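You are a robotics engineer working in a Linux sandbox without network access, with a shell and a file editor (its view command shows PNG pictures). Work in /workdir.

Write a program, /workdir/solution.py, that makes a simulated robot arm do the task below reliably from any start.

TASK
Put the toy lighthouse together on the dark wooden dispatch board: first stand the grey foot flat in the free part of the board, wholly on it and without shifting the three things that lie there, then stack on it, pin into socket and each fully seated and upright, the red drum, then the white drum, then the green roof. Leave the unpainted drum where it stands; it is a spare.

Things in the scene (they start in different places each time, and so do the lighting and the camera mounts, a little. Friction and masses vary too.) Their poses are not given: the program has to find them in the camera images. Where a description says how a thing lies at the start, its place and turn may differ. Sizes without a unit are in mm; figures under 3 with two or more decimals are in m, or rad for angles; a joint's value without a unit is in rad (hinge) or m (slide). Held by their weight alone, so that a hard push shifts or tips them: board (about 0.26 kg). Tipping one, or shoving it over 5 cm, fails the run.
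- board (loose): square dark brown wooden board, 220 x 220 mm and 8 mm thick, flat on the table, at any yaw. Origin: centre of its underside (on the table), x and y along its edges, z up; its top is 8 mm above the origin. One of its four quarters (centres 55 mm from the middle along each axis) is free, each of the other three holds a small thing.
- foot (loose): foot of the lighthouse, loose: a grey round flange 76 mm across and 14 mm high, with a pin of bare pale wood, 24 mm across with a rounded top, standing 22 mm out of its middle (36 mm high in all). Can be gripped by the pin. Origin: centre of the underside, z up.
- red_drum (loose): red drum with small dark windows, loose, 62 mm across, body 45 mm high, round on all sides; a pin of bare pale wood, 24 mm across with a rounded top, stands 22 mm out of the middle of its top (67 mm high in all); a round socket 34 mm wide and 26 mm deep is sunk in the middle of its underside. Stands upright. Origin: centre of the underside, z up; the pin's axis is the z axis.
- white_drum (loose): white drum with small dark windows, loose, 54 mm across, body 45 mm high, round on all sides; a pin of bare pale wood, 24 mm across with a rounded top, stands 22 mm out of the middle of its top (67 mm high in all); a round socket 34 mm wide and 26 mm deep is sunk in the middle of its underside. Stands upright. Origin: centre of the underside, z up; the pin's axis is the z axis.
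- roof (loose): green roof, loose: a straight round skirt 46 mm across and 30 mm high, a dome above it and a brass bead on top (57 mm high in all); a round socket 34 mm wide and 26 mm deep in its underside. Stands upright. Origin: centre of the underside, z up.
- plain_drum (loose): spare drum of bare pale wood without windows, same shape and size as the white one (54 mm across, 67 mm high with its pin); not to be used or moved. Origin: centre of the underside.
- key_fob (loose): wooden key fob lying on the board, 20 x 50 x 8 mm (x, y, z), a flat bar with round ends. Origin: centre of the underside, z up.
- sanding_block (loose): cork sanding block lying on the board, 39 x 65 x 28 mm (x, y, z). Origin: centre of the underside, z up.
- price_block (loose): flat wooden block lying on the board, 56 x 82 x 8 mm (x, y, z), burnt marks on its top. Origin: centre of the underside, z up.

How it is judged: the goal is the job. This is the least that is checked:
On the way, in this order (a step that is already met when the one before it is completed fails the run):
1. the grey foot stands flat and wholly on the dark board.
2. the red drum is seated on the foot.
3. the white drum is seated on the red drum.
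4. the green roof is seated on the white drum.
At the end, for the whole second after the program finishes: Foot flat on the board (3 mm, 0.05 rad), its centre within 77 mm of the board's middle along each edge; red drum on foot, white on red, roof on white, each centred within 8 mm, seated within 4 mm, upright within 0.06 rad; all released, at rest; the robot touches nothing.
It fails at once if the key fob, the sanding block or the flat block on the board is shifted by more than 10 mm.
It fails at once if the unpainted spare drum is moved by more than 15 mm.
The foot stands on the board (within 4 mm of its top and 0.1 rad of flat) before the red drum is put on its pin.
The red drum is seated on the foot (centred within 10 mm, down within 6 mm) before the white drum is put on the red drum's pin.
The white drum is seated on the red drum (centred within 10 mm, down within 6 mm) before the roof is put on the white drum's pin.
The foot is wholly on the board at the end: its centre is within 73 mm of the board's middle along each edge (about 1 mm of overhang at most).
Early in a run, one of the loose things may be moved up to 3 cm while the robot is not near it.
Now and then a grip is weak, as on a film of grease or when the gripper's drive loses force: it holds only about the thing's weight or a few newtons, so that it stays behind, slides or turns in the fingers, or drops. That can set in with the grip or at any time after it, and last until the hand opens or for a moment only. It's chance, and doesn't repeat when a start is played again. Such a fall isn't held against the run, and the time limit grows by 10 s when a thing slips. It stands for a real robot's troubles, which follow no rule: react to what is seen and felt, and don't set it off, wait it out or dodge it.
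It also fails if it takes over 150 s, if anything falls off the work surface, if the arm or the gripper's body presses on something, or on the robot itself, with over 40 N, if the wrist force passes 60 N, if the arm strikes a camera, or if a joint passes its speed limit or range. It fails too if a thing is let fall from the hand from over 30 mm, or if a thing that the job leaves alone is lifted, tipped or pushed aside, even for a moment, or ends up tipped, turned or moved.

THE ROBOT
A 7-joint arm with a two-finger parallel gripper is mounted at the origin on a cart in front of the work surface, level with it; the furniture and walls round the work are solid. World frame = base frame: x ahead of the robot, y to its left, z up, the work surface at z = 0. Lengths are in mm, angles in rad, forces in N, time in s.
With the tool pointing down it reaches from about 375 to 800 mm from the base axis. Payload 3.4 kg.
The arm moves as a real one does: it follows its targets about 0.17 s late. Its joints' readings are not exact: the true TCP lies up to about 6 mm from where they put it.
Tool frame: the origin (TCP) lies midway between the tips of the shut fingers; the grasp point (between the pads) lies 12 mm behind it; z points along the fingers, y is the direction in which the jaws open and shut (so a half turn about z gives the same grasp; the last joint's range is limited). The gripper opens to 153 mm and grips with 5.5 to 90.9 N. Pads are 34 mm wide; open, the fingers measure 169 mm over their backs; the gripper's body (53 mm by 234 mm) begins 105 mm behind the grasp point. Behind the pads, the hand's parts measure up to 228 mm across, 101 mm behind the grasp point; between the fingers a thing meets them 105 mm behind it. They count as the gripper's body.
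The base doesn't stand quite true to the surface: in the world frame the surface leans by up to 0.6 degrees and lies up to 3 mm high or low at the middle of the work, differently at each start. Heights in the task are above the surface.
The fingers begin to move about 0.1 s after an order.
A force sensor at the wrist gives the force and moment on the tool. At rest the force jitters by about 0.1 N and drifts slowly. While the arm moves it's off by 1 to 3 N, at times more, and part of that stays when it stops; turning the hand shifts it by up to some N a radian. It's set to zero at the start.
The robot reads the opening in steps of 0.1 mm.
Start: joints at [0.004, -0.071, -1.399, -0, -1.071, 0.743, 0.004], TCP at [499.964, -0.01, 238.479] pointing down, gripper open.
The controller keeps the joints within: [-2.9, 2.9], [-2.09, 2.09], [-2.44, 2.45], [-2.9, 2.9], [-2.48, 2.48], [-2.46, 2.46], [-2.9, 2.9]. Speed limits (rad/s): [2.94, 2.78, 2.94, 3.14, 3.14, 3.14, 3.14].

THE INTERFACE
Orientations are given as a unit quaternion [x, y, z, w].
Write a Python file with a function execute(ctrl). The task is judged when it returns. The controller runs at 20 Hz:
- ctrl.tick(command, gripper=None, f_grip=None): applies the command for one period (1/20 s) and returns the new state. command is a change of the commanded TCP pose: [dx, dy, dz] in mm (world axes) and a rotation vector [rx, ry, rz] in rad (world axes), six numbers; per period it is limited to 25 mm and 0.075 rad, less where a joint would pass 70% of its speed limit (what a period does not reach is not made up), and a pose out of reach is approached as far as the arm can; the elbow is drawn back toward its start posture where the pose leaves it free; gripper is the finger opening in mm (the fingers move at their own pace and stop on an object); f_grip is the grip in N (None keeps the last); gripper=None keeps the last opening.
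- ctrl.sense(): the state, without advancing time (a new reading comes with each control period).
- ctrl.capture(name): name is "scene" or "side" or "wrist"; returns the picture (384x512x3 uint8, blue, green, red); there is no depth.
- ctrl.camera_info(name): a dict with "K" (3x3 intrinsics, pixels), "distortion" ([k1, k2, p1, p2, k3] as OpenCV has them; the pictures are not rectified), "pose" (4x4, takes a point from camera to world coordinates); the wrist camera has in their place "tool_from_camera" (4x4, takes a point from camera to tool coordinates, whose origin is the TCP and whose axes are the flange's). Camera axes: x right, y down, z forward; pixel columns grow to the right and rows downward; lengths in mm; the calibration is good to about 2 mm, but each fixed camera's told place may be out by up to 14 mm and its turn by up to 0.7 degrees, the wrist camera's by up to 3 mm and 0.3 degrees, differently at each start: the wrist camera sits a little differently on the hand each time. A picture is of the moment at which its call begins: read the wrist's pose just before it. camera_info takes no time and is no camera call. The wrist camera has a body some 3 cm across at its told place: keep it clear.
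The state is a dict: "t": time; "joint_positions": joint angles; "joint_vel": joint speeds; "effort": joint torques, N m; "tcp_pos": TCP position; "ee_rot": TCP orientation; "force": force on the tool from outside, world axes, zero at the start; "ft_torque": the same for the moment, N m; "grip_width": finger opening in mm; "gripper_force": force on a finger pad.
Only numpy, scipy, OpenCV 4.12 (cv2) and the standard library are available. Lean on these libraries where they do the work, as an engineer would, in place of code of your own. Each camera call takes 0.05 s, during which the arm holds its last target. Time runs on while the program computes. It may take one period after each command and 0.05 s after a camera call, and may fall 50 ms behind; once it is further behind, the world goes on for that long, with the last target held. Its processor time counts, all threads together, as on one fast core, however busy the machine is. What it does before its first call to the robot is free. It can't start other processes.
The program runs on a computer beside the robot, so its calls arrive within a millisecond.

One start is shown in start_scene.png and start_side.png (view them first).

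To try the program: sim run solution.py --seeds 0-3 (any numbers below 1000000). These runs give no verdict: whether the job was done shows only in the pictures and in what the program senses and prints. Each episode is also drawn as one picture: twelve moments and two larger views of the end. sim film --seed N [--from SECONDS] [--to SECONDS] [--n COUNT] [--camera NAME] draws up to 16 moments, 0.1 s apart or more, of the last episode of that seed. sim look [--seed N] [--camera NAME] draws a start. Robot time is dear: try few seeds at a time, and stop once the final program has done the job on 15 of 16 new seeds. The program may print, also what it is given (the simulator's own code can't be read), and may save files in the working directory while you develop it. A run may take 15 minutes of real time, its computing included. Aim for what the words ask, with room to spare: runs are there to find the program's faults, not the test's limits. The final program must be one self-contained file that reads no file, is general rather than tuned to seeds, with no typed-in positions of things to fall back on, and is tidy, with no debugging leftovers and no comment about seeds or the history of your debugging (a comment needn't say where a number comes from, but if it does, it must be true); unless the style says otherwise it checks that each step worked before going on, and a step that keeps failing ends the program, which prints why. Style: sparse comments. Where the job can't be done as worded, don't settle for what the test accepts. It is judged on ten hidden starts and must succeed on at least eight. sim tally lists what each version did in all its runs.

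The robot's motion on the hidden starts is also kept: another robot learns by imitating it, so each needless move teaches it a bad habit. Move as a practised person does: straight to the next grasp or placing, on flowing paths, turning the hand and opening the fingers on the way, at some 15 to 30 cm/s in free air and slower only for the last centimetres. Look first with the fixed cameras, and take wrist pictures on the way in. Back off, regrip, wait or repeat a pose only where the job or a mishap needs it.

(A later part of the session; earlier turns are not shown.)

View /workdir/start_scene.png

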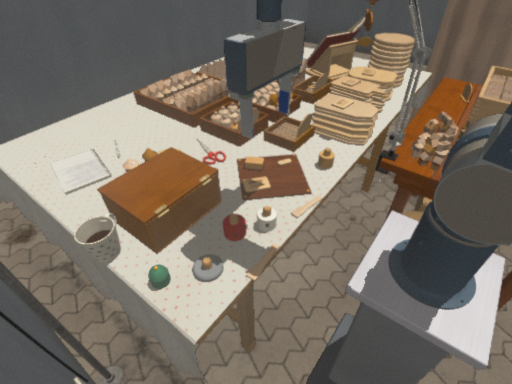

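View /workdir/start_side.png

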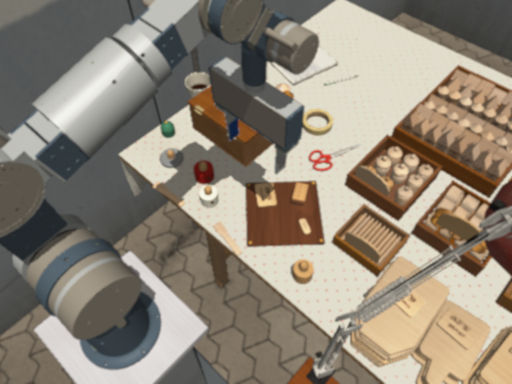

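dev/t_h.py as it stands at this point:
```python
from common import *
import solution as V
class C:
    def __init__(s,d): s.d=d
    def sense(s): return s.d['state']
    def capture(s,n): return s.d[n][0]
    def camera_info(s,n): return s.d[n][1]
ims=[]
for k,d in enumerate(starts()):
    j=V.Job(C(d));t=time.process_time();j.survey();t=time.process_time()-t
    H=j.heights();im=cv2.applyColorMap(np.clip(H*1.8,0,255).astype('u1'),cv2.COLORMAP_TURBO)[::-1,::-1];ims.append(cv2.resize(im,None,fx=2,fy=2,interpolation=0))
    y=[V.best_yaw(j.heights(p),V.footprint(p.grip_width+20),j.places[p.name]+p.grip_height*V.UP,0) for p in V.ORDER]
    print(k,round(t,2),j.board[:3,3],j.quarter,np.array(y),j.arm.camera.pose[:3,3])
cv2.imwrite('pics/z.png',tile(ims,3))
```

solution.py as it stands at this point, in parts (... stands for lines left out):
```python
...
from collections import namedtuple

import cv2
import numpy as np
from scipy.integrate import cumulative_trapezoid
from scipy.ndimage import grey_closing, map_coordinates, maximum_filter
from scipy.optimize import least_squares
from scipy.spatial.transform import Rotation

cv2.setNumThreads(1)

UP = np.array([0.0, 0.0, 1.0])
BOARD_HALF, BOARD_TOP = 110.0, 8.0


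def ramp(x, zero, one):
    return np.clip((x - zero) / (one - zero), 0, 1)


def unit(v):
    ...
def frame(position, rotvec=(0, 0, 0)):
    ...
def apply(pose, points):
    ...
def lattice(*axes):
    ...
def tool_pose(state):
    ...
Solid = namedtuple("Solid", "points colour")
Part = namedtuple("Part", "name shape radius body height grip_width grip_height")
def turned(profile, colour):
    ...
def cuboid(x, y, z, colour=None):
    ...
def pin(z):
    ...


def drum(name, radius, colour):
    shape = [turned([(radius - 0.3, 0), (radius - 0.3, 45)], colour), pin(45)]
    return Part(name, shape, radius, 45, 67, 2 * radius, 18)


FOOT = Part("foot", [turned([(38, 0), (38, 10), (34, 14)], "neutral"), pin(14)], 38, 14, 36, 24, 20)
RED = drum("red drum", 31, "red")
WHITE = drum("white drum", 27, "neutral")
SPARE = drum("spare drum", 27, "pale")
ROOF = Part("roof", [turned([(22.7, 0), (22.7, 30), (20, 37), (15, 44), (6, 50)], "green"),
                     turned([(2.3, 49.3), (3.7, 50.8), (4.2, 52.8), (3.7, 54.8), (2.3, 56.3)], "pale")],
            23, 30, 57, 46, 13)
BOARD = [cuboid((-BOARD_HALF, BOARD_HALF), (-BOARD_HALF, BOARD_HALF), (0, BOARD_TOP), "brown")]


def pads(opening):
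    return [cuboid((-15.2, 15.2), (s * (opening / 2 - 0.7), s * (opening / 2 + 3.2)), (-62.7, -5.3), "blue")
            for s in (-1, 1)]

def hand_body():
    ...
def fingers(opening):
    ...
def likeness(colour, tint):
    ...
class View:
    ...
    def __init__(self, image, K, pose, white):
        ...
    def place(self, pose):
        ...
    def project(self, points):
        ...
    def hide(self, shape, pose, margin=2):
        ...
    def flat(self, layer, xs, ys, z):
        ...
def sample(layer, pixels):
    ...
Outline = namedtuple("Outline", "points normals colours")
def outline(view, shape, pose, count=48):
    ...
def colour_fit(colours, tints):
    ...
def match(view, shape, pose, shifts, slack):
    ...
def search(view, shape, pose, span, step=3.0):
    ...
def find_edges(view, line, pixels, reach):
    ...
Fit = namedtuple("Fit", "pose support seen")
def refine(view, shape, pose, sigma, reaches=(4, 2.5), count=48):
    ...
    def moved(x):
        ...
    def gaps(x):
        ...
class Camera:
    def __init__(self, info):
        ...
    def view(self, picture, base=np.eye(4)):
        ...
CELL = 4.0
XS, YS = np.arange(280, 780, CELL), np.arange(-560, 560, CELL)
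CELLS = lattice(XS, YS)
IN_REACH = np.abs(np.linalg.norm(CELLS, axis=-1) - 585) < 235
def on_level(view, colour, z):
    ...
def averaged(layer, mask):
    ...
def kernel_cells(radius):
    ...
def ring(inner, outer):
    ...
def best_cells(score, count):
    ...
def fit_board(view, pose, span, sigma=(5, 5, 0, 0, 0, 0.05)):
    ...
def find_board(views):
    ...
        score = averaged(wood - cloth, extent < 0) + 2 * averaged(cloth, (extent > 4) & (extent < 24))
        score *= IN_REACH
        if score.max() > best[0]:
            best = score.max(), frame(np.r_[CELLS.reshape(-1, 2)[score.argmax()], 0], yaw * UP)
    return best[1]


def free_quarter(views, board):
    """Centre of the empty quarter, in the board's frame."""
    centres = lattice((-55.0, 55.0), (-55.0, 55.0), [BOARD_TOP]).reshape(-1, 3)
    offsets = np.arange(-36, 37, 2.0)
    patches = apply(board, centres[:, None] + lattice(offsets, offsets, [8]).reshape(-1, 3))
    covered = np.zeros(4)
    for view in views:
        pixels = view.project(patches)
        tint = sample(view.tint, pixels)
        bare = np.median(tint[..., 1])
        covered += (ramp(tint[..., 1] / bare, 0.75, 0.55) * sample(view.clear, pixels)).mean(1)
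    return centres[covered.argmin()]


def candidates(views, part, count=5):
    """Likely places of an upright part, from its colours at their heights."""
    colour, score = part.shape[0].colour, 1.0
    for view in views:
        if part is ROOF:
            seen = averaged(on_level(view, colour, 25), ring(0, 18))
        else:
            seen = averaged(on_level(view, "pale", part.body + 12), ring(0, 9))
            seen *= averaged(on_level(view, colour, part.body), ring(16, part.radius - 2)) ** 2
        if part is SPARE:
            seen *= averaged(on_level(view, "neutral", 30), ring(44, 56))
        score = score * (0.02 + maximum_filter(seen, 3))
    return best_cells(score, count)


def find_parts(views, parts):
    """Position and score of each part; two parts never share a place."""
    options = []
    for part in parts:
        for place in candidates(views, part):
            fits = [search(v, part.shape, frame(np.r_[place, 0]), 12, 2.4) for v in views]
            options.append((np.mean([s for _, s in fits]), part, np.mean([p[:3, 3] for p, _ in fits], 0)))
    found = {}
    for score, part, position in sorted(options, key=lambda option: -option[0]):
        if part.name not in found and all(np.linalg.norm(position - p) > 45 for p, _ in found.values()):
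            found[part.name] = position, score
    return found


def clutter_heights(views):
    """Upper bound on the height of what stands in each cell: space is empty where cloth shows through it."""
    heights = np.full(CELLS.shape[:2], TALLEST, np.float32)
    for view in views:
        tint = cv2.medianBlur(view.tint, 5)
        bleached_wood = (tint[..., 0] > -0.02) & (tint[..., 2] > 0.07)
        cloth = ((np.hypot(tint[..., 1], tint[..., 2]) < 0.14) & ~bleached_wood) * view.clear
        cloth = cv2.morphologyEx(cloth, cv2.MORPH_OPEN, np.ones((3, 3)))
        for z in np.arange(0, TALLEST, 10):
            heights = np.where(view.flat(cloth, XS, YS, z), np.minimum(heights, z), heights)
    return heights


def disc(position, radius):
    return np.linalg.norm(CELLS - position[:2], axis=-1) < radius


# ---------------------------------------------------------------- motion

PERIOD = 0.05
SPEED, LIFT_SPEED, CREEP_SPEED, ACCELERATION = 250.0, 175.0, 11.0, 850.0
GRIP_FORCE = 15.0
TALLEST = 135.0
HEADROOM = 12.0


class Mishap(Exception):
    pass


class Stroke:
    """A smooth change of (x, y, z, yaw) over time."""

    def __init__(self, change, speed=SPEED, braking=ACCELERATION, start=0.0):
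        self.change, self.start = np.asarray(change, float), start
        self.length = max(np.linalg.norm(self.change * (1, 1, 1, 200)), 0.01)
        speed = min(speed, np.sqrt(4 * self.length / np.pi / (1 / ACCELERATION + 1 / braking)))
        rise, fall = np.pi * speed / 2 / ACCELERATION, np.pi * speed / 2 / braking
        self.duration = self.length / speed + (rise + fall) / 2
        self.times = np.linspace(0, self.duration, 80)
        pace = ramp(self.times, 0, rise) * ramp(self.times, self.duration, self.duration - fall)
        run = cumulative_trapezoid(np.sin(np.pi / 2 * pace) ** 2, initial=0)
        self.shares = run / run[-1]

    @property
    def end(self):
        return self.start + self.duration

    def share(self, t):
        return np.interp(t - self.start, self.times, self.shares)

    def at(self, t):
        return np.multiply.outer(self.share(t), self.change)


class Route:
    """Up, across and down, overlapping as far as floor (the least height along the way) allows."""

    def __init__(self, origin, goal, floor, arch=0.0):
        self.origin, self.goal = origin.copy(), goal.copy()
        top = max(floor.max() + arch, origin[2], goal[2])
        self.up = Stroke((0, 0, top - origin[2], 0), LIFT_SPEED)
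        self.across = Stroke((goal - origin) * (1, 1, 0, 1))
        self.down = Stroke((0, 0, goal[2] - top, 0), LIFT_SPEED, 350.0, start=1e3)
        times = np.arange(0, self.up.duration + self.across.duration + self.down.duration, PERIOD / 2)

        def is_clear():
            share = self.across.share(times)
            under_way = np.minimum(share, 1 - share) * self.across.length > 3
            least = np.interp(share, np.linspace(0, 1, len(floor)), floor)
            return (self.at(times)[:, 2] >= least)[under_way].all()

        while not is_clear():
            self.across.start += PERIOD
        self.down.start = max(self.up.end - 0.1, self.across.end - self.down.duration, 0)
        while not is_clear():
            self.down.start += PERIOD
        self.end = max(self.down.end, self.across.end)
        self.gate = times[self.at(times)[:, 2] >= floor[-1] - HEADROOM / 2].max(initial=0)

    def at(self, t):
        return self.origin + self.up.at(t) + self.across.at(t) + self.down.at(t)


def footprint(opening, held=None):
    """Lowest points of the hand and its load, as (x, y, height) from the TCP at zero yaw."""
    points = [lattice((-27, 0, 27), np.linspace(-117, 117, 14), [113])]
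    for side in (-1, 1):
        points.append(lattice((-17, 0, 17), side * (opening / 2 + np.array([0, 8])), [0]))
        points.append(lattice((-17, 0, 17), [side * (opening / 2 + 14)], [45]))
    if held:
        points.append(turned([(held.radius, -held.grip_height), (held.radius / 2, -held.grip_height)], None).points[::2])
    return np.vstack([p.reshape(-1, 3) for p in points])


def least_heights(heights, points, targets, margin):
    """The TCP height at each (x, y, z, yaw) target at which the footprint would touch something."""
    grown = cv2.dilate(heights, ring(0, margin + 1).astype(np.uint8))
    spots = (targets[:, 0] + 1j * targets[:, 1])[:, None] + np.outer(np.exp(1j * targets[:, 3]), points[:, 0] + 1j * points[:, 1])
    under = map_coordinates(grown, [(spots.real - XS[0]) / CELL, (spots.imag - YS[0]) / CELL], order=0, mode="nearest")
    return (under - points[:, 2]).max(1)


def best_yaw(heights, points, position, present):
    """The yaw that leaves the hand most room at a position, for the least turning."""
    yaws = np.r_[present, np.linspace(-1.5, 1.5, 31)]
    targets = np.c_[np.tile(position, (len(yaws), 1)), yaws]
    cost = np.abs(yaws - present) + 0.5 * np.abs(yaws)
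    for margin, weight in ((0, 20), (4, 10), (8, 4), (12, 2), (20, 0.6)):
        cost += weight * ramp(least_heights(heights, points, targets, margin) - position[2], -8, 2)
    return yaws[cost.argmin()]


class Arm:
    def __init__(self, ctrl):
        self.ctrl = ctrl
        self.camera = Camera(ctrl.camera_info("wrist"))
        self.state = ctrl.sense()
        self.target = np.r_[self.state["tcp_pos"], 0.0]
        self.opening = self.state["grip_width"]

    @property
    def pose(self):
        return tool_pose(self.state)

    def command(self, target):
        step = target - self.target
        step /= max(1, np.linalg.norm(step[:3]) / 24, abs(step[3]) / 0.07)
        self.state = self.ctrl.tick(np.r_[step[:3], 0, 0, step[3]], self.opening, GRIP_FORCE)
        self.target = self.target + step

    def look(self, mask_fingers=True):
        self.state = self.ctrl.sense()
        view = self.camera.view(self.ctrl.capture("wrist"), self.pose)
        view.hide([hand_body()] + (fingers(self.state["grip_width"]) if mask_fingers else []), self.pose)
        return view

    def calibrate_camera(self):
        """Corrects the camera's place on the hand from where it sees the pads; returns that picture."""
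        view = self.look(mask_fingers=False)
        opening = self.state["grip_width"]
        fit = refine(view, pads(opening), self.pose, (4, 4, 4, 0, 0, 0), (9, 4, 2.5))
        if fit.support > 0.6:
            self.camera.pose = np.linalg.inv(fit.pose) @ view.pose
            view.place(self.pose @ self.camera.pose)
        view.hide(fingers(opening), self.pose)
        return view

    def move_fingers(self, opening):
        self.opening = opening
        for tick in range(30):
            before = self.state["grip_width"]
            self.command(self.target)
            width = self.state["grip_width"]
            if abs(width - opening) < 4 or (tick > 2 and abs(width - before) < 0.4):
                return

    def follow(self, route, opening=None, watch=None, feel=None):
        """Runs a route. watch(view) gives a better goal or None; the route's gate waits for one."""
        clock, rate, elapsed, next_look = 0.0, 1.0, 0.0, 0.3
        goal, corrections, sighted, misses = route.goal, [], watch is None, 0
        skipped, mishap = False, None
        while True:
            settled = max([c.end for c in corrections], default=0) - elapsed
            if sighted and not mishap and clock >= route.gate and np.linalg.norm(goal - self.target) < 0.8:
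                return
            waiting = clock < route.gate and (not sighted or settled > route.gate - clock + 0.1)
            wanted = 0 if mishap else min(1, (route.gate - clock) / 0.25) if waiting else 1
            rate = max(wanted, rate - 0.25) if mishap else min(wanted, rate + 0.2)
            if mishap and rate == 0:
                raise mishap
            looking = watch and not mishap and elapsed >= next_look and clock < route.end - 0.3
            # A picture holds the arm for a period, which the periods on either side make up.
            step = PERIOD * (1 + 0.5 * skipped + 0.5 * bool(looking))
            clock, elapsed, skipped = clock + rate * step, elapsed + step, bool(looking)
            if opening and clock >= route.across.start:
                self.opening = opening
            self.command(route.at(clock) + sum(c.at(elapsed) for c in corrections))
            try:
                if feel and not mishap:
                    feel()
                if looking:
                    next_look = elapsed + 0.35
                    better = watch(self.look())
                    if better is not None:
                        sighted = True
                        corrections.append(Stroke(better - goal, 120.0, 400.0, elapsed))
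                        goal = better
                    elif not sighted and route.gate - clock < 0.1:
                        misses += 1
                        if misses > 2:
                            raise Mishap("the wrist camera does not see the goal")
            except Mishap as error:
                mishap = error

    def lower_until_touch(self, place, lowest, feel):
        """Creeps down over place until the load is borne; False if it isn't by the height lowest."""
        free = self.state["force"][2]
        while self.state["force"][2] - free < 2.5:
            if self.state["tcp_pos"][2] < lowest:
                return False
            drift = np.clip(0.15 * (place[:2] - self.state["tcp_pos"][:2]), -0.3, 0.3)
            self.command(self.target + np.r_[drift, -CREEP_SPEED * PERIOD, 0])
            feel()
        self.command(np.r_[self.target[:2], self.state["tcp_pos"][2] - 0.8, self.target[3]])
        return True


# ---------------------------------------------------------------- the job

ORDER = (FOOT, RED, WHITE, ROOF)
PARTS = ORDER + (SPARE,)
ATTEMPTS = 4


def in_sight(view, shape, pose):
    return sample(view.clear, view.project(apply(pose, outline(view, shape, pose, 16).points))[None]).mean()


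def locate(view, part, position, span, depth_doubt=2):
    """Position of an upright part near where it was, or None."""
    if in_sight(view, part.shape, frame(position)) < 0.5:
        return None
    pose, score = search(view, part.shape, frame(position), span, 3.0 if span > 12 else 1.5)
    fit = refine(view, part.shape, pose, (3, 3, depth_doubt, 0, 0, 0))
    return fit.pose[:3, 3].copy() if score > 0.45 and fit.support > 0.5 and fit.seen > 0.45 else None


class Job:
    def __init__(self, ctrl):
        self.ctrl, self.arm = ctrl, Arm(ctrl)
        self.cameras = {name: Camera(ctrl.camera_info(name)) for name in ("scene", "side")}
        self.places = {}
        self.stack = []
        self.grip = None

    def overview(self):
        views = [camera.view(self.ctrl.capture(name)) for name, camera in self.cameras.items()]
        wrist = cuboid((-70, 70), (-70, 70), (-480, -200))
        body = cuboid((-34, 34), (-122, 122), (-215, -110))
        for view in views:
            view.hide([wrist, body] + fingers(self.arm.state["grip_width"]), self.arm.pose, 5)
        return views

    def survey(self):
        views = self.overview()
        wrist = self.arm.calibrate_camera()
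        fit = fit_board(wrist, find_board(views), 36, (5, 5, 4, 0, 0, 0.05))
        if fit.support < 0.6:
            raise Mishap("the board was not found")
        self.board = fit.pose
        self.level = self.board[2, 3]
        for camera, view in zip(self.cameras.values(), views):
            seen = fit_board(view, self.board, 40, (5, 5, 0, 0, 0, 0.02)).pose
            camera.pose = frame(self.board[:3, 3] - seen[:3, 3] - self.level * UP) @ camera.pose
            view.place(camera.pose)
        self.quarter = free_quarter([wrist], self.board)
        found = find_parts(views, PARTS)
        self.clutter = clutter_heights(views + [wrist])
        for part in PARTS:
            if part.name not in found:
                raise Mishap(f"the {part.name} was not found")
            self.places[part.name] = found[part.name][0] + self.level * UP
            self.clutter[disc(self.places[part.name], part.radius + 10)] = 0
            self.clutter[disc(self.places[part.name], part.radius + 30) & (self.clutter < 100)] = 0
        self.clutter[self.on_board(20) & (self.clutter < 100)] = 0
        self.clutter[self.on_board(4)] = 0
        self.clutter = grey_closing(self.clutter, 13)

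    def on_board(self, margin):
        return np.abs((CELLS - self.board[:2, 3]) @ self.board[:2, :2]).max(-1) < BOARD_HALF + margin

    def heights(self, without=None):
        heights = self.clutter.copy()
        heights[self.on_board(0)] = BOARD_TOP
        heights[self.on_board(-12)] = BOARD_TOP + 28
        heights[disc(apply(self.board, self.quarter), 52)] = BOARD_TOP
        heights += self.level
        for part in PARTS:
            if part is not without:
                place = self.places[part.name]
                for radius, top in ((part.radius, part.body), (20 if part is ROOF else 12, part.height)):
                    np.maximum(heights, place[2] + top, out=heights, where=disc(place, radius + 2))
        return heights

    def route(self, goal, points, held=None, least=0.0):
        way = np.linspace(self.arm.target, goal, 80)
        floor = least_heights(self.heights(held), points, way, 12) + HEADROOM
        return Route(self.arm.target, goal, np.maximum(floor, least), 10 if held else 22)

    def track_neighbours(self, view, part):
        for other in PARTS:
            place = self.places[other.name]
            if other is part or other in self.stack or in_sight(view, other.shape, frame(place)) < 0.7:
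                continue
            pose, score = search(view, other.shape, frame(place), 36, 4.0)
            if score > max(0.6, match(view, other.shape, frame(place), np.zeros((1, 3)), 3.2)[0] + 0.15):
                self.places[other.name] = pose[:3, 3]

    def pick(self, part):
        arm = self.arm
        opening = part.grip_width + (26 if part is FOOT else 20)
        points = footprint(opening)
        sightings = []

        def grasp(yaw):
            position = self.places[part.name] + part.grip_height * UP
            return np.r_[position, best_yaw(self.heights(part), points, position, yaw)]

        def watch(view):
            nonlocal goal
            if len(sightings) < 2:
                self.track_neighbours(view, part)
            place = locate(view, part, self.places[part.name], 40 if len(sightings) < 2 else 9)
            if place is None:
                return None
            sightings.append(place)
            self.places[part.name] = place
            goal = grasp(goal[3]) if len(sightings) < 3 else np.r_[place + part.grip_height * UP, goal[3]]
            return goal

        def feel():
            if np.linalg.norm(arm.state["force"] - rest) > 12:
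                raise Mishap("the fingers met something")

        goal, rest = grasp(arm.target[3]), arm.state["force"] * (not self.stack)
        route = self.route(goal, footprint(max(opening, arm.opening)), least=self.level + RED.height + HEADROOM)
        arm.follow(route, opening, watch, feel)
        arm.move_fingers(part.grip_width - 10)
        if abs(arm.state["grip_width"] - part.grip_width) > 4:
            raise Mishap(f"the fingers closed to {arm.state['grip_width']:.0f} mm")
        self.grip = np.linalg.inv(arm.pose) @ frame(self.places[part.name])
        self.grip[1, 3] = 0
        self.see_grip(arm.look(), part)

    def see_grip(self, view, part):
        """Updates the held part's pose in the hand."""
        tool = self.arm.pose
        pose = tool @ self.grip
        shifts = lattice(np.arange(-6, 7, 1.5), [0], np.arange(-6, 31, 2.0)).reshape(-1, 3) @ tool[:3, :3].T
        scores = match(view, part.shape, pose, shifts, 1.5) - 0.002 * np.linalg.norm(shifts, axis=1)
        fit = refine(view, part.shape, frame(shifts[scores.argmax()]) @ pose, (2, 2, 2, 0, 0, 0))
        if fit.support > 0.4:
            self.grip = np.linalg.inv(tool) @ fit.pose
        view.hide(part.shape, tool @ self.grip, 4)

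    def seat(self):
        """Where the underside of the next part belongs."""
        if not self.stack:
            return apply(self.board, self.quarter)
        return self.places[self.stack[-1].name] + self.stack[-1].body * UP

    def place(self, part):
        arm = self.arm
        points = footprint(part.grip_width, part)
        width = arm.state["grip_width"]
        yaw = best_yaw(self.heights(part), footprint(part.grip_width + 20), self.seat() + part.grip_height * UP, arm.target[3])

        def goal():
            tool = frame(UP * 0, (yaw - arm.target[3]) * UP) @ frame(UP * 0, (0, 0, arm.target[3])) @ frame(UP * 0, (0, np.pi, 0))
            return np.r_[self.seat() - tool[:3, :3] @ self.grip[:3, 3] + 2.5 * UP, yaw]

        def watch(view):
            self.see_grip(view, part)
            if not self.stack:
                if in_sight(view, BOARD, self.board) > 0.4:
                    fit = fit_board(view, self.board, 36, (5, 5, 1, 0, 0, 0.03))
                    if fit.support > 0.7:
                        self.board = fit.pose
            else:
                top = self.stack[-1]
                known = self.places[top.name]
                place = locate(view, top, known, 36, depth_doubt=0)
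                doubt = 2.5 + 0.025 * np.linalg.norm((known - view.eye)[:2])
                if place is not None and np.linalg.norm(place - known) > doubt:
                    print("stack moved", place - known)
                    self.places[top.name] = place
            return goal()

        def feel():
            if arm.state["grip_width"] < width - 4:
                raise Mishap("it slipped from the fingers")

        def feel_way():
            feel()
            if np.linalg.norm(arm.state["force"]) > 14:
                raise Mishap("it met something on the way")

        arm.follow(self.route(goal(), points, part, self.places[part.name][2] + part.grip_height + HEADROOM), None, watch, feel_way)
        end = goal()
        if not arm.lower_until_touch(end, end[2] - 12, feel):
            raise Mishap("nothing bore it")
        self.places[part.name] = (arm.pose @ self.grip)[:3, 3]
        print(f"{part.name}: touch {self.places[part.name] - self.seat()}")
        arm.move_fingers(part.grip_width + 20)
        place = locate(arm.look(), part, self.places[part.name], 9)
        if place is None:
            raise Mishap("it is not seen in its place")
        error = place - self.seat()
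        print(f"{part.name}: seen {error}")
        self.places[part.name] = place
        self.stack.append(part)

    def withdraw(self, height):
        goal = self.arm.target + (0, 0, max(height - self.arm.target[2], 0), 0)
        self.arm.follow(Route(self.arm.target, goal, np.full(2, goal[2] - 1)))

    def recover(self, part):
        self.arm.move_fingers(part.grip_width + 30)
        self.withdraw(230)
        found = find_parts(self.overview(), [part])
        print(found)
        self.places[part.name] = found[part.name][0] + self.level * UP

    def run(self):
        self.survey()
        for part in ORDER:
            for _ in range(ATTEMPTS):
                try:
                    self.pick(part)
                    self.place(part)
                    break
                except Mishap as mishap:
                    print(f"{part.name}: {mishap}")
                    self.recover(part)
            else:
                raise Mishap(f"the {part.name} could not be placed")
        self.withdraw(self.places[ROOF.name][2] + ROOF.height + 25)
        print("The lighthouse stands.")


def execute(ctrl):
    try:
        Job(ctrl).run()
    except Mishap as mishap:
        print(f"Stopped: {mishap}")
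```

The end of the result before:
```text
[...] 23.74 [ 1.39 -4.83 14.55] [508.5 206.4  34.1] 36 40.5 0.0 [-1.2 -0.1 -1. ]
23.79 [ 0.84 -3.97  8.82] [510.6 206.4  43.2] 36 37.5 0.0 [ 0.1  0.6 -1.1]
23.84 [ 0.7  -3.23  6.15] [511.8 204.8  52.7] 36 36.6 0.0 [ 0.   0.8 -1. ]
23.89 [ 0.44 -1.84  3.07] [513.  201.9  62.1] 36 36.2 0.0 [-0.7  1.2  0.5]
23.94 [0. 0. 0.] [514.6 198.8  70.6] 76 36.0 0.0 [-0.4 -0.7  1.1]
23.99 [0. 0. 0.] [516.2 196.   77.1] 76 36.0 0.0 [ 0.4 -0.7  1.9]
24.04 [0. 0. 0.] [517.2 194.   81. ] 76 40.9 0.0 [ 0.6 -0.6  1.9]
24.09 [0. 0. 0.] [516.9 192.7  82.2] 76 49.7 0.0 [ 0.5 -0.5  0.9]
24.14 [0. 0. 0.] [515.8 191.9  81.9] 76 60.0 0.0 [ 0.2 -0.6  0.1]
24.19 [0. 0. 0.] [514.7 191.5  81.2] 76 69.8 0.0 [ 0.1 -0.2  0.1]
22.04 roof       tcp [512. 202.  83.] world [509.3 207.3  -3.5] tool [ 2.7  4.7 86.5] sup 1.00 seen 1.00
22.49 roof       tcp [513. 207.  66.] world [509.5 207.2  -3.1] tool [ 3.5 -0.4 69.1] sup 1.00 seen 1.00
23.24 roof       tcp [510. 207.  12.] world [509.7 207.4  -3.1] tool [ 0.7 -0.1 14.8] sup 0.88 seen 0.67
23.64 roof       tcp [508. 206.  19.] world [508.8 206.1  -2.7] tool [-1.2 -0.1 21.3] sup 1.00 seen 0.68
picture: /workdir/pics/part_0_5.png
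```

```bash
cd /workdir; cp solution.py dev/v1.py; python3 - <<'E'
s=open('solution.py').read()
s=s.replace('[(38, 0), (38, 10), (34, 14)]','[(37.6, 0), (37.6, 10), (33.6, 14)]')
a=s.index("def free_quarter(");b=s.index("def candidates(")
s=s[:a]+'''def things_on_board(views, board):
    """Points, in the board's frame, that are paler than its wood in the first view that shows them."""
    offsets = np.arange(-98, 99, 2.0)
    points = lattice(offsets, offsets, [BOARD_TOP + 8])[:, :, 0]
    covered = np.zeros(points.shape[:2], np.uint8)
    for view in reversed(views):
        pixels = view.project(apply(board, points))
        redness, seen = sample(view.tint, pixels)[..., 1], sample(view.clear, pixels) > 0
        covered[seen] = (redness < 0.65 * np.median(redness[seen]))[seen]
    return points[cv2.morphologyEx(covered, cv2.MORPH_OPEN, np.ones((5, 5))) > 0]


def free_spot(things):
    """The place on the board, in its frame, that leaves the foot most room from the things and the edges."""
    offsets = np.arange(-60, 61, 2.0)
    spots = lattice(offsets, offsets, [BOARD_TOP]).reshape(-1, 3)
    room = np.minimum(KDTree(things[:, :2]).query(spots[:, :2])[0], BOARD_HALF - np.abs(spots[:, :2]).max(1))
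    if room.max() < FOOT.radius + 4:
        raise Mishap("there is no room on the board")
    return spots[room.argmax()]


'''+s[b:]
s=s.replace("from scipy.spatial.transform","from scipy.spatial import KDTree\nfrom scipy.spatial.transform")
a=s.index("def find_parts(");b=s.index("def clutter_heights(")
s=s[:a]+'''def find_parts(views, parts, taken=()):
    """Position of each upright part that is seen; two parts never share a place."""
    options = []
    for part in parts:
        for place in candidates(views, part):
            fits = [search(v, part.shape, frame(np.r_[place, 0]), 12, 2.4) for v in views]
            options.append((np.mean([s for _, s in fits]), part, np.mean([p[:3, 3] for p, _ in fits], 0)))
    found = {}
    for score, part, position in sorted(options, key=lambda option: -option[0]):
        apart = all(np.linalg.norm((position - other)[:2]) > 42 for other in [*found.values(), *taken])
        if part.name not in found and apart and score > (0.5 if part.shape[0].colour == "neutral" else 0.33):
            found[part.name] = position
    return found


'''+s[b:]
a=s.index("# ---------------------------------------------------------------- motion")
s=s[:a]+'''# ---------------------------------------------------------------- motion

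class Stroke:
    """A smooth change of (x, y, z, yaw) over time."""

    def __init__(self, change, speed=SPEED, push=ACCELERATION, braking=ACCELERATION, start=0.0):
        self.change, self.start = np.asarray(change, float), start
        self.length = max(np.linalg.norm(self.change * (1, 1, 1, 200)), 0.01)
        speed = min(speed, np.sqrt(4 * self.length / np.pi / (1 / push + 1 / braking)))
        rise, fall = np.pi * speed / 2 / push, np.pi * speed / 2 / braking
        self.duration = self.length / speed + (rise + fall) / 2
        self.times = np.linspace(0, self.duration, 80)
        pace = ramp(self.times, 0, rise) * ramp(self.times, self.duration, self.duration - fall)
        run = cumulative_trapezoid(np.sin(np.pi / 2 * pace) ** 2, initial=0)
        self.shares = run / run[-1]

    @property
    def end(self):
        return self.start + self.duration

    def share(self, t):
        return np.interp(t - self.start, self.times, self.shares)

    def at(self, t):
        return np.multiply.outer(self.share(t), self.change)


class Route:
    """Up, across and down, overlapping as far as floor (the least height along the way) allows."""

    def __init__(self, origin, goal, floor=None, arch=0.0):
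        self.origin, self.goal = origin.copy(), goal.copy()
        if floor is None:
            floor = np.full(2, min(origin[2], goal[2]) - 1)
        top = max(floor.max() + arch, origin[2], goal[2])
        self.up = Stroke((0, 0, top - origin[2], 0), LIFT_SPEED)
        self.across = Stroke((goal - origin) * (1, 1, 0, 1))
        self.down = Stroke((0, 0, goal[2] - top, 0), LIFT_SPEED, 600.0, 350.0, start=np.inf)
        times = np.arange(0, self.up.duration + self.across.duration + self.down.duration + 0.2, PERIOD / 2)

        def is_clear():
            share = self.across.share(times)
            under_way = np.minimum(share, 1 - share) * self.across.length > 3
            least = np.interp(share, np.linspace(0, 1, len(floor)), floor)
            return (self.at(times)[:, 2] >= least)[under_way].all()

        while not is_clear():
            self.across.start += PERIOD
        self.down.start = max(self.up.end - 0.1, self.across.end - self.down.duration, 0)
        while not is_clear():
            self.down.start += PERIOD
        self.end = max(self.up.end, self.across.end, self.down.end)
        # The gate is the moment at which the hand is about to go down among things.
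        self.gate = min(times[self.at(times)[:, 2] >= floor[-1] - HEADROOM / 2].max(initial=0), self.end)

    def at(self, t):
        return self.origin + self.up.at(t) + self.across.at(t) + self.down.at(t)


def footprint(opening, held=None):
    """Lowest points of the hand and its load, as (x, y, height) from the TCP at zero yaw."""
    points = [lattice((-27, 0, 27), np.linspace(-117, 117, 14), [113])]
    for side in (-1, 1):
        points.append(lattice((-17, 0, 17), side * (opening / 2 + np.array([0, 8])), [0]))
        points.append(lattice((-17, 0, 17), [side * (opening / 2 + 14)], [45]))
    if held:
        points.append(turned([(held.radius * k, -held.grip_height) for k in (1, 0.5)], None).points[::2])
    return np.vstack([p.reshape(-1, 3) for p in points])


def least_heights(heights, points, targets, margin):
    """For each (x, y, z, yaw) target, the TCP height at which the footprint would touch something."""
    grown = cv2.dilate(heights, ring(0, margin + 1).astype(np.uint8))
    spots = (targets[:, :2] @ (1, 1j))[:, None] + np.outer(np.exp(1j * targets[:, 3]), points[:, :2] @ (1, 1j))
    cells = [(spots.real - XS[0]) / CELL, (spots.imag - YS[0]) / CELL]
    return (map_coordinates(grown, cells, order=0, mode="nearest") - points[:, 2]).max(1)


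def best_yaw(heights, points, position, present):
    """The yaw that leaves the hand most room at a position, for the least turning."""
    yaws = np.r_[present, np.linspace(-1.5, 1.5, 31)]
    targets = np.c_[np.tile(position, (len(yaws), 1)), yaws]
    cost = np.abs(yaws - present) + 0.5 * np.abs(yaws)
    for margin, weight in ((0, 20), (4, 10), (8, 4), (12, 2), (20, 0.6)):
        cost += weight * ramp(least_heights(heights, points, targets, margin) - position[2], -8, 2)
    return yaws[cost.argmin()]


class Arm:
    def __init__(self, ctrl):
        self.ctrl = ctrl
        self.camera = Camera(ctrl.camera_info("wrist"))
        self.state = ctrl.sense()
        self.target = np.r_[self.state["tcp_pos"], 0.0]
        self.opening = self.state["grip_width"]

    @property
    def pose(self):
        return tool_pose(self.state)

    def command(self, target):
        step = target - self.target
        step /= max(1, np.linalg.norm(step[:3]) / 24, abs(step[3]) / 0.07)
        self.state = self.ctrl.tick(np.r_[step[:3], 0, 0, step[3]], self.opening, GRIP_FORCE)
        self.target = self.target + step

    def hold(self, seconds):
        for _ in range(round(seconds / PERIOD)):
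            self.command(self.target)

    def look(self, mask_fingers=True):
        self.state = self.ctrl.sense()
        view = self.camera.view(self.ctrl.capture("wrist"), self.pose)
        view.hide([hand_body()] + (fingers(self.state["grip_width"]) if mask_fingers else []), self.pose)
        return view

    def calibrate_camera(self):
        """Corrects the camera's place on the hand from where it sees the pads; returns that picture."""
        view = self.look(mask_fingers=False)
        opening = self.state["grip_width"]
        fit = refine(view, pads(opening), self.pose, (4, 4, 4, 0, 0, 0), (9, 4, 2.5))
        if fit.support > 0.6:
            self.camera.pose = np.linalg.inv(fit.pose) @ view.pose
            view.place(self.pose @ self.camera.pose)
        view.hide(fingers(opening), self.pose)
        return view

    def move_fingers(self, opening):
        self.opening = opening
        for tick in range(30):
            before = self.state["grip_width"]
            self.command(self.target)
            width = self.state["grip_width"]
            if abs(width - opening) < 4 or (tick > 2 and abs(width - before) < 0.4):
                return

    def check_force(self, rest):
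        if np.linalg.norm(self.state["force"] - rest) > BUMP_FORCE:
            raise Bump("the hand met something")

    def follow(self, route, opening=None, watch=None, feel=None):
        """Runs a route. watch(view) gives a better goal or None; the route waits at its gate for one."""
        clock, rate, elapsed, next_look = 0.0, 1.0, 0.0, 0.3
        goal, corrections, sighted, misses = route.goal, [], watch is None, 0
        looked, mishap = False, None
        while mishap or not sighted or clock < route.gate or np.linalg.norm((goal - self.target) * (1, 1, 1, 200)) > 0.8:
            correcting = max([c.end for c in corrections], default=0) - elapsed
            if mishap:
                rate -= 0.3
                if rate <= 0:
                    raise mishap
            elif not sighted or (clock < route.gate and correcting > route.gate - clock + 0.1):
                rate = min(1, (route.gate - clock) / 0.25, rate + 0.2)
            else:
                rate = min(1, rate + 0.2)
            looking = bool(watch) and not mishap and elapsed >= next_look and (not sighted or clock < route.end - 0.4)
            # A picture holds the arm for a period, which the periods on either side make up.
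            step = PERIOD * (1 + 0.5 * looked + 0.5 * looking)
            clock, elapsed, looked = clock + rate * step, elapsed + step, looking
            if opening and clock >= route.across.start:
                self.opening = opening
            self.command(route.at(clock) + sum(c.at(elapsed) for c in corrections))
            try:
                if feel and not mishap:
                    feel()
                if looking:
                    next_look = elapsed + 0.3
                    better = watch(self.look())
                    if better is not None:
                        corrections.append(Stroke(better - goal, 120.0, 400.0, 400.0, elapsed))
                        goal, sighted = better, True
                    elif not sighted and route.gate - clock < 0.1:
                        misses += 1
                        if misses > 2:
                            raise Mishap("the wrist camera does not see it")
            except Bump:
                self.command(np.r_[self.state["tcp_pos"] + 3 * UP, self.target[3]])
                self.hold(0.2)
                raise
            except Mishap as error:
                mishap = error

    def rise_to(self, height):
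        if height > self.target[2]:
            self.follow(Route(self.target, np.r_[self.target[:2], height, self.target[3]]))

    def lower_until_touch(self, place, lowest):
        """Creeps down over place until the load is borne; False if that is not felt by the height lowest."""
        free = self.state["force"][2]
        while self.state["force"][2] - free < TOUCH_FORCE:
            if self.target[2] < lowest:
                return False
            drift = np.clip(0.15 * (place[:2] - self.state["tcp_pos"][:2]), -0.3, 0.3)
            self.command(self.target + np.r_[drift, -CREEP_SPEED * PERIOD, 0])
        self.command(np.r_[self.target[:2], self.state["tcp_pos"][2] - 0.5, self.target[3]])
        return True


# ---------------------------------------------------------------- the job

def in_sight(view, shape, pose):
    return sample(view.clear, view.project(apply(pose, outline(view, shape, pose, 16).points))[None]).mean()


def locate(view, part, position, span, depth_doubt=3):
    """Position of an upright part within span of where it is expected, or None."""
    if in_sight(view, part.shape, frame(position)) < 0.5:
        return None
    pose, score = search(view, part.shape, frame(position), span, 3.0 if span > 12 else 1.5)
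    fit = refine(view, part.shape, pose, (3, 3, depth_doubt, 0, 0, 0))
    return fit.pose[:3, 3].copy() if score > 0.42 and fit.support > 0.42 and fit.seen > 0.45 else None


def level_distance(a, b):
    return np.linalg.norm(a[:2] - b[:2])


class Job:
    def __init__(self, ctrl):
        self.ctrl, self.arm = ctrl, Arm(ctrl)
        self.cameras = {name: Camera(ctrl.camera_info(name)) for name in ("scene", "side")}
        self.lookout = self.arm.target.copy()
        self.places = {}
        self.stack = []
        self.grip = None

    # ---- what is where

    def overview(self):
        views = [camera.view(self.ctrl.capture(name)) for name, camera in self.cameras.items()]
        wrist = cuboid((-70, 70), (-70, 70), (-480, -200))
        body = cuboid((-34, 34), (-122, 122), (-215, -110))
        for view in views:
            view.hide([wrist, body] + fingers(self.arm.state["grip_width"]), self.arm.pose, 5)
        return views

    def survey(self):
        views = self.overview()
        wrist = self.arm.calibrate_camera()
        fit = fit_board(wrist, find_board(views), 36, (5, 5, 4, 0, 0, 0.05))
        if fit.support < 0.6:
            raise Mishap("the board was not found")
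        self.board, self.level = fit.pose, fit.pose[2, 3]
        # The fixed cameras are shifted to agree with the wrist camera on the board; their z = 0 is the bench.
        for camera, view in zip(self.cameras.values(), views):
            seen = fit_board(view, self.board, 40, (5, 5, 0, 0, 0, 0.02)).pose
            camera.pose = frame(self.board[:3, 3] - seen[:3, 3] - self.level * UP) @ camera.pose
            view.place(camera.pose)
        wrist.place(frame(-self.level * UP) @ wrist.pose)
        self.things = things_on_board([wrist, views[1]], frame(-self.level * UP) @ self.board)
        self.spot = free_spot(self.things)
        found = find_parts(views, PARTS)
        clutter = clutter_heights(views + [wrist])
        near_known = self.on_board(20)
        for part in PARTS:
            if part.name not in found:
                raise Mishap(f"the {part.name} was not found")
            self.places[part.name] = found[part.name] + self.level * UP
            clutter[disc(found[part.name], part.radius + 10)] = 0
            near_known |= disc(found[part.name], part.radius + 30)
        clutter[self.on_board(4) | (near_known & (clutter < 100))] = 0
        self.clutter = grey_closing(clutter, 13)

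    def on_board(self, margin, cells=CELLS):
        return np.abs((cells - self.board[:2, 3]) @ self.board[:2, :2]).max(-1) < BOARD_HALF + margin

    def ground(self, position):
        return np.r_[position[:2], self.level + BOARD_TOP * self.on_board(0, position[:2])]

    def heights(self, without):
        heights = self.clutter.copy()
        heights[self.on_board(0)] = BOARD_TOP
        cells = ((apply(self.board, self.things)[:, :2] - CELLS[0, 0]) / CELL).round().astype(int)
        heights[tuple(cells.clip(0, np.array(heights.shape) - 1).T)] = BOARD_TOP + TALLEST_ON_BOARD
        heights += self.level
        for part in PARTS:
            if part is not without:
                place = self.places[part.name]
                for radius, top in ((part.radius, part.body), (20 if part is ROOF else 12, part.height)):
                    np.maximum(heights, place[2] + top, out=heights, where=disc(place, radius + 2))
        return heights

    def seat(self):
        """Where the underside of the next part belongs."""
        if not self.stack:
            return apply(self.board, self.spot)
        return self.places[self.stack[-1].name] + self.stack[-1].body * UP

    def is_seated(self, part):
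        error = self.places[part.name] - self.seat()
        return np.linalg.norm(error[:2]) < 7 and abs(error[2]) < 6

    def track_neighbours(self, view, part):
        for other in PARTS:
            pose = frame(self.places[other.name])
            if other is part or other in self.stack or in_sight(view, other.shape, pose) < 0.7:
                continue
            moved, score = search(view, other.shape, pose, DISTURBANCE, 4.0)
            if score > max(0.6, match(view, other.shape, pose, np.zeros((1, 3)), 3.2)[0] + 0.15):
                self.places[other.name] = moved[:3, 3]

    def track_seat(self, view):
        if not self.stack:
            if in_sight(view, BOARD, self.board) > 0.45:
                fit = fit_board(view, self.board, DISTURBANCE, (5, 5, 0, 0, 0, 0.03))
                if fit.support > 0.6:
                    self.board = fit.pose
            return
        top = self.stack[-1]
        known = self.places[top.name]
        place = locate(view, top, known, DISTURBANCE, depth_doubt=0)
        # A view from the side is less exact than the one taken from above on letting go.
        if place is not None and level_distance(place, known) > 2.5 + 0.025 * level_distance(known, view.eye):
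            print("stack moved", place - known)
            for part in self.stack:
                self.places[part.name] = self.places[part.name] + place - known

    def track_grip(self, view, part):
        """Updates the held part's pose in the hand and hides it in the view."""
        tool = self.arm.pose
        pose = tool @ self.grip
        shifts = lattice(np.arange(-6, 7, 1.5), [0], np.arange(-10, 29, 2.0)).reshape(-1, 3) @ tool[:3, :3].T
        scores = match(view, part.shape, pose, shifts, 1.5) - 0.002 * np.linalg.norm(shifts, axis=1)
        fit = refine(view, part.shape, frame(shifts[scores.argmax()]) @ pose, (2, 2, 2, 0, 0, 0))
        if fit.support > 0.4:
            self.grip = np.linalg.inv(tool) @ fit.pose
        view.hide(part.shape, tool @ self.grip, 4)

    # ---- picking and placing

    def route(self, goal, points, part, least, arch):
        if level_distance(goal, self.arm.target) < 14 and abs(goal[3] - self.arm.target[3]) < 0.05:
            return Route(self.arm.target, goal)
        floor = least_heights(self.heights(part), points, np.linspace(self.arm.target, goal, 80), 12)
        return Route(self.arm.target, goal, np.maximum(floor + HEADROOM, least), arch)

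    def pick(self, part):
        arm = self.arm
        opening = part.grip_width + (26 if part is FOOT else 20)
        sightings = 0

        def grasp(yaw, may_turn):
            position = self.places[part.name] + part.grip_height * UP
            return np.r_[position, best_yaw(self.heights(part), footprint(opening), position, yaw) if may_turn else yaw]

        def watch(view):
            nonlocal goal, sightings
            far = level_distance(arm.state["tcp_pos"], goal) > 40
            if far:
                self.track_neighbours(view, part)
            place = locate(view, part, self.places[part.name], DISTURBANCE if far or not sightings else 9)
            if place is None:
                return None
            sightings += 1
            self.places[part.name] = place
            goal = grasp(goal[3], far)
            return goal

        at_hand = level_distance(arm.target, self.places[part.name]) < 14 and arm.target[2] < self.places[part.name][2] + 80
        goal, rest = grasp(arm.target[3], not at_hand), arm.state["force"]
        least = self.places[part.name][2] + RED.height + HEADROOM
        route = self.route(goal, footprint(max(opening, arm.opening)), part, least, 22)
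        arm.follow(route, opening, None if at_hand else watch, lambda: arm.check_force(rest))
        self.rest = arm.state["force"]
        arm.move_fingers(part.grip_width - 10)
        if not self.is_held(part):
            raise Mishap(f"the fingers closed to {arm.state['grip_width']:.0f} mm")
        self.grip = np.linalg.inv(arm.pose) @ frame(self.places[part.name])
        self.grip[1, 3] = 0
        self.track_grip(arm.look(), part)
        self.places[part.name] = (arm.pose @ self.grip)[:3, 3]

    def is_held(self, part):
        return abs(self.arm.state["grip_width"] - part.grip_width) < 4

    def hover(self, position, yaw):
        """The target that holds the part just above position."""
        tool = Rotation.from_euler("yz", (np.pi, yaw))
        return np.r_[position - tool.apply(self.grip[:3, 3]) + 2.5 * UP, yaw]

    def set_down(self, part, position):
        arm = self.arm
        goal = self.hover(position, arm.target[3])
        if not arm.lower_until_touch(goal, goal[2] - 12) and self.is_held(part):
            # In a weak grip the part slides up the pads without the touch being felt.
            self.track_grip(arm.look(), part)
            if (arm.pose @ self.grip)[2, 3] < position[2] - 6:
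                raise Mishap("nothing bears it")
        self.places[part.name] = (arm.pose @ self.grip)[:3, 3]
        print(f"{part.name}: touch {self.places[part.name] - position}")
        self.grip = None
        arm.move_fingers(part.grip_width + 20)

    def place(self, part):
        arm, source, depth = self.arm, self.places[part.name], self.grip[2, 3]
        yaw = best_yaw(self.heights(part), footprint(part.grip_width + 20), self.seat() + depth * UP, arm.target[3])

        def near_source():
            return level_distance(arm.target, source) < min(50, level_distance(arm.target, self.seat()))

        def watch(view):
            self.track_grip(view, part)
            if self.grip[2, 3] > depth + 5 and near_source():
                raise Mishap("it is sliding in the fingers")
            self.track_seat(view)
            return self.hover(self.seat(), yaw)

        def feel():
            if not self.is_held(part):
                raise Mishap("it slipped from the fingers")
            if arm.state["gripper_force"] < GRIP_FORCE / 3 and near_source():
                raise Mishap("the grip is weak")
            if arm.state["tcp_pos"][2] > source[2] + depth + 5 or not near_source():
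                arm.check_force(self.rest)

        goal = self.hover(self.seat(), yaw)
        route = self.route(goal, footprint(part.grip_width, part), part, source[2] + depth + 20, 10)
        arm.follow(route, None, watch, feel)
        self.set_down(part, self.seat())
        place = locate(arm.look(), part, self.places[part.name], 9)
        if place is None:
            raise Mishap("it is not seen in its place")
        self.places[part.name] = place
        print(f"{part.name}: seen {place - self.seat()}")
        if not self.is_seated(part):
            raise Mishap("it is not seated")

    # ---- recovery

    def put_back(self, part):
        """Returns the held part to where it was taken from, unless it never left."""
        arm, source = self.arm, self.places[part.name]
        self.track_grip(arm.look(), part)
        if not self.is_held(part) or (arm.pose @ self.grip)[2, 3] < source[2] + 4:
            return
        goal = self.hover(source, arm.target[3])
        arm.follow(self.route(goal, footprint(part.grip_width, part), part, goal[2] + HEADROOM, 10))
        self.set_down(part, source)

    def find_again(self, part):
        arm = self.arm
        view = arm.look()
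        guesses = [p for p in (self.places[part.name], self.seat()) if level_distance(p, arm.target) < 60]
        for guess in guesses + [self.ground(arm.target)]:
            place = locate(view, part, guess, DISTURBANCE)
            if place is not None:
                return place
        others = [self.places[other.name] for other in PARTS if other is not part]
        found = find_parts(self.overview(), [part], others)
        if not found:
            goal = np.r_[self.lookout[:2], max(self.lookout[2], arm.target[2]), 0]
            arm.follow(self.route(goal, footprint(arm.opening), None, self.level + TALLEST, 10))
            found = find_parts(self.overview(), [part], others)
        if not found:
            raise Mishap(f"the {part.name} is not standing anywhere in sight")
        return self.ground(found[part.name])

    def recover(self, part):
        if self.grip is not None and self.is_held(part):
            self.put_back(part)
        self.grip = None
        self.arm.move_fingers(part.grip_width + 24)
        self.places[part.name] = self.find_again(part)
        print("found", self.places[part.name])

    def run(self):
        self.survey()
        for part in ORDER:
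            for _ in range(ATTEMPTS):
                try:
                    self.pick(part)
                    self.place(part)
                except Mishap as mishap:
                    print(f"{part.name}: {mishap}")
                    self.recover(part)
                if self.is_seated(part):
                    break
            else:
                raise Mishap(f"the {part.name} could not be placed in {ATTEMPTS} tries")
            self.stack.append(part)
        self.arm.rise_to(self.places[ROOF.name][2] + ROOF.height + 20)
        print("The lighthouse stands.")


def execute(ctrl):
    try:
        Job(ctrl).run()
    except Mishap as mishap:
        print(f"Stopped: {mishap}")
'''
s=s.replace('''BOARD_HALF, BOARD_TOP = 110.0, 8.0
''','''BOARD_HALF, BOARD_TOP, TALLEST_ON_BOARD = 110.0, 8.0, 28.0
TALLEST = 135.0  # height given to clutter that no camera sees over
HEADROOM = 12.0
DISTURBANCE = 38.0  # how far from its last known place a thing is sought
PERIOD = 0.05
SPEED, LIFT_SPEED, CREEP_SPEED, ACCELERATION = 250.0, 175.0, 11.0, 850.0
GRIP_FORCE, TOUCH_FORCE, BUMP_FORCE = 15.0, 2.5, 12.0
ATTEMPTS = 5


class Mishap(Exception):
    pass


class Bump(Mishap):
    pass
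''')
s=s.replace('''BOARD = [cuboid''','''ORDER = (FOOT, RED, WHITE, ROOF)
PARTS = ORDER + (SPARE,)
BOARD = [cuboid''')
open('solution.py','w').write(s)
E
sed -i 's/j.quarter/j.spot/' dev/t_h.py; python3 dev/t_h.py | cut -c1-90
```

View /workdir/pics/z.png

```text
Traceback (most recent call last):
  File "/workdir/dev/t_h.py", line 11, in <module>
    H=j.heights();im=cv2.applyColorMap(np.clip(H*1.8,0,255).astype('u1'),cv2.COLORMAP_TURBO)[::-1,::-1];ims.append(cv2.resize(im,None,fx=2,fy=2,interpolation=0))
TypeError: Job.heights() missing 1 required positional argument: 'without'
```

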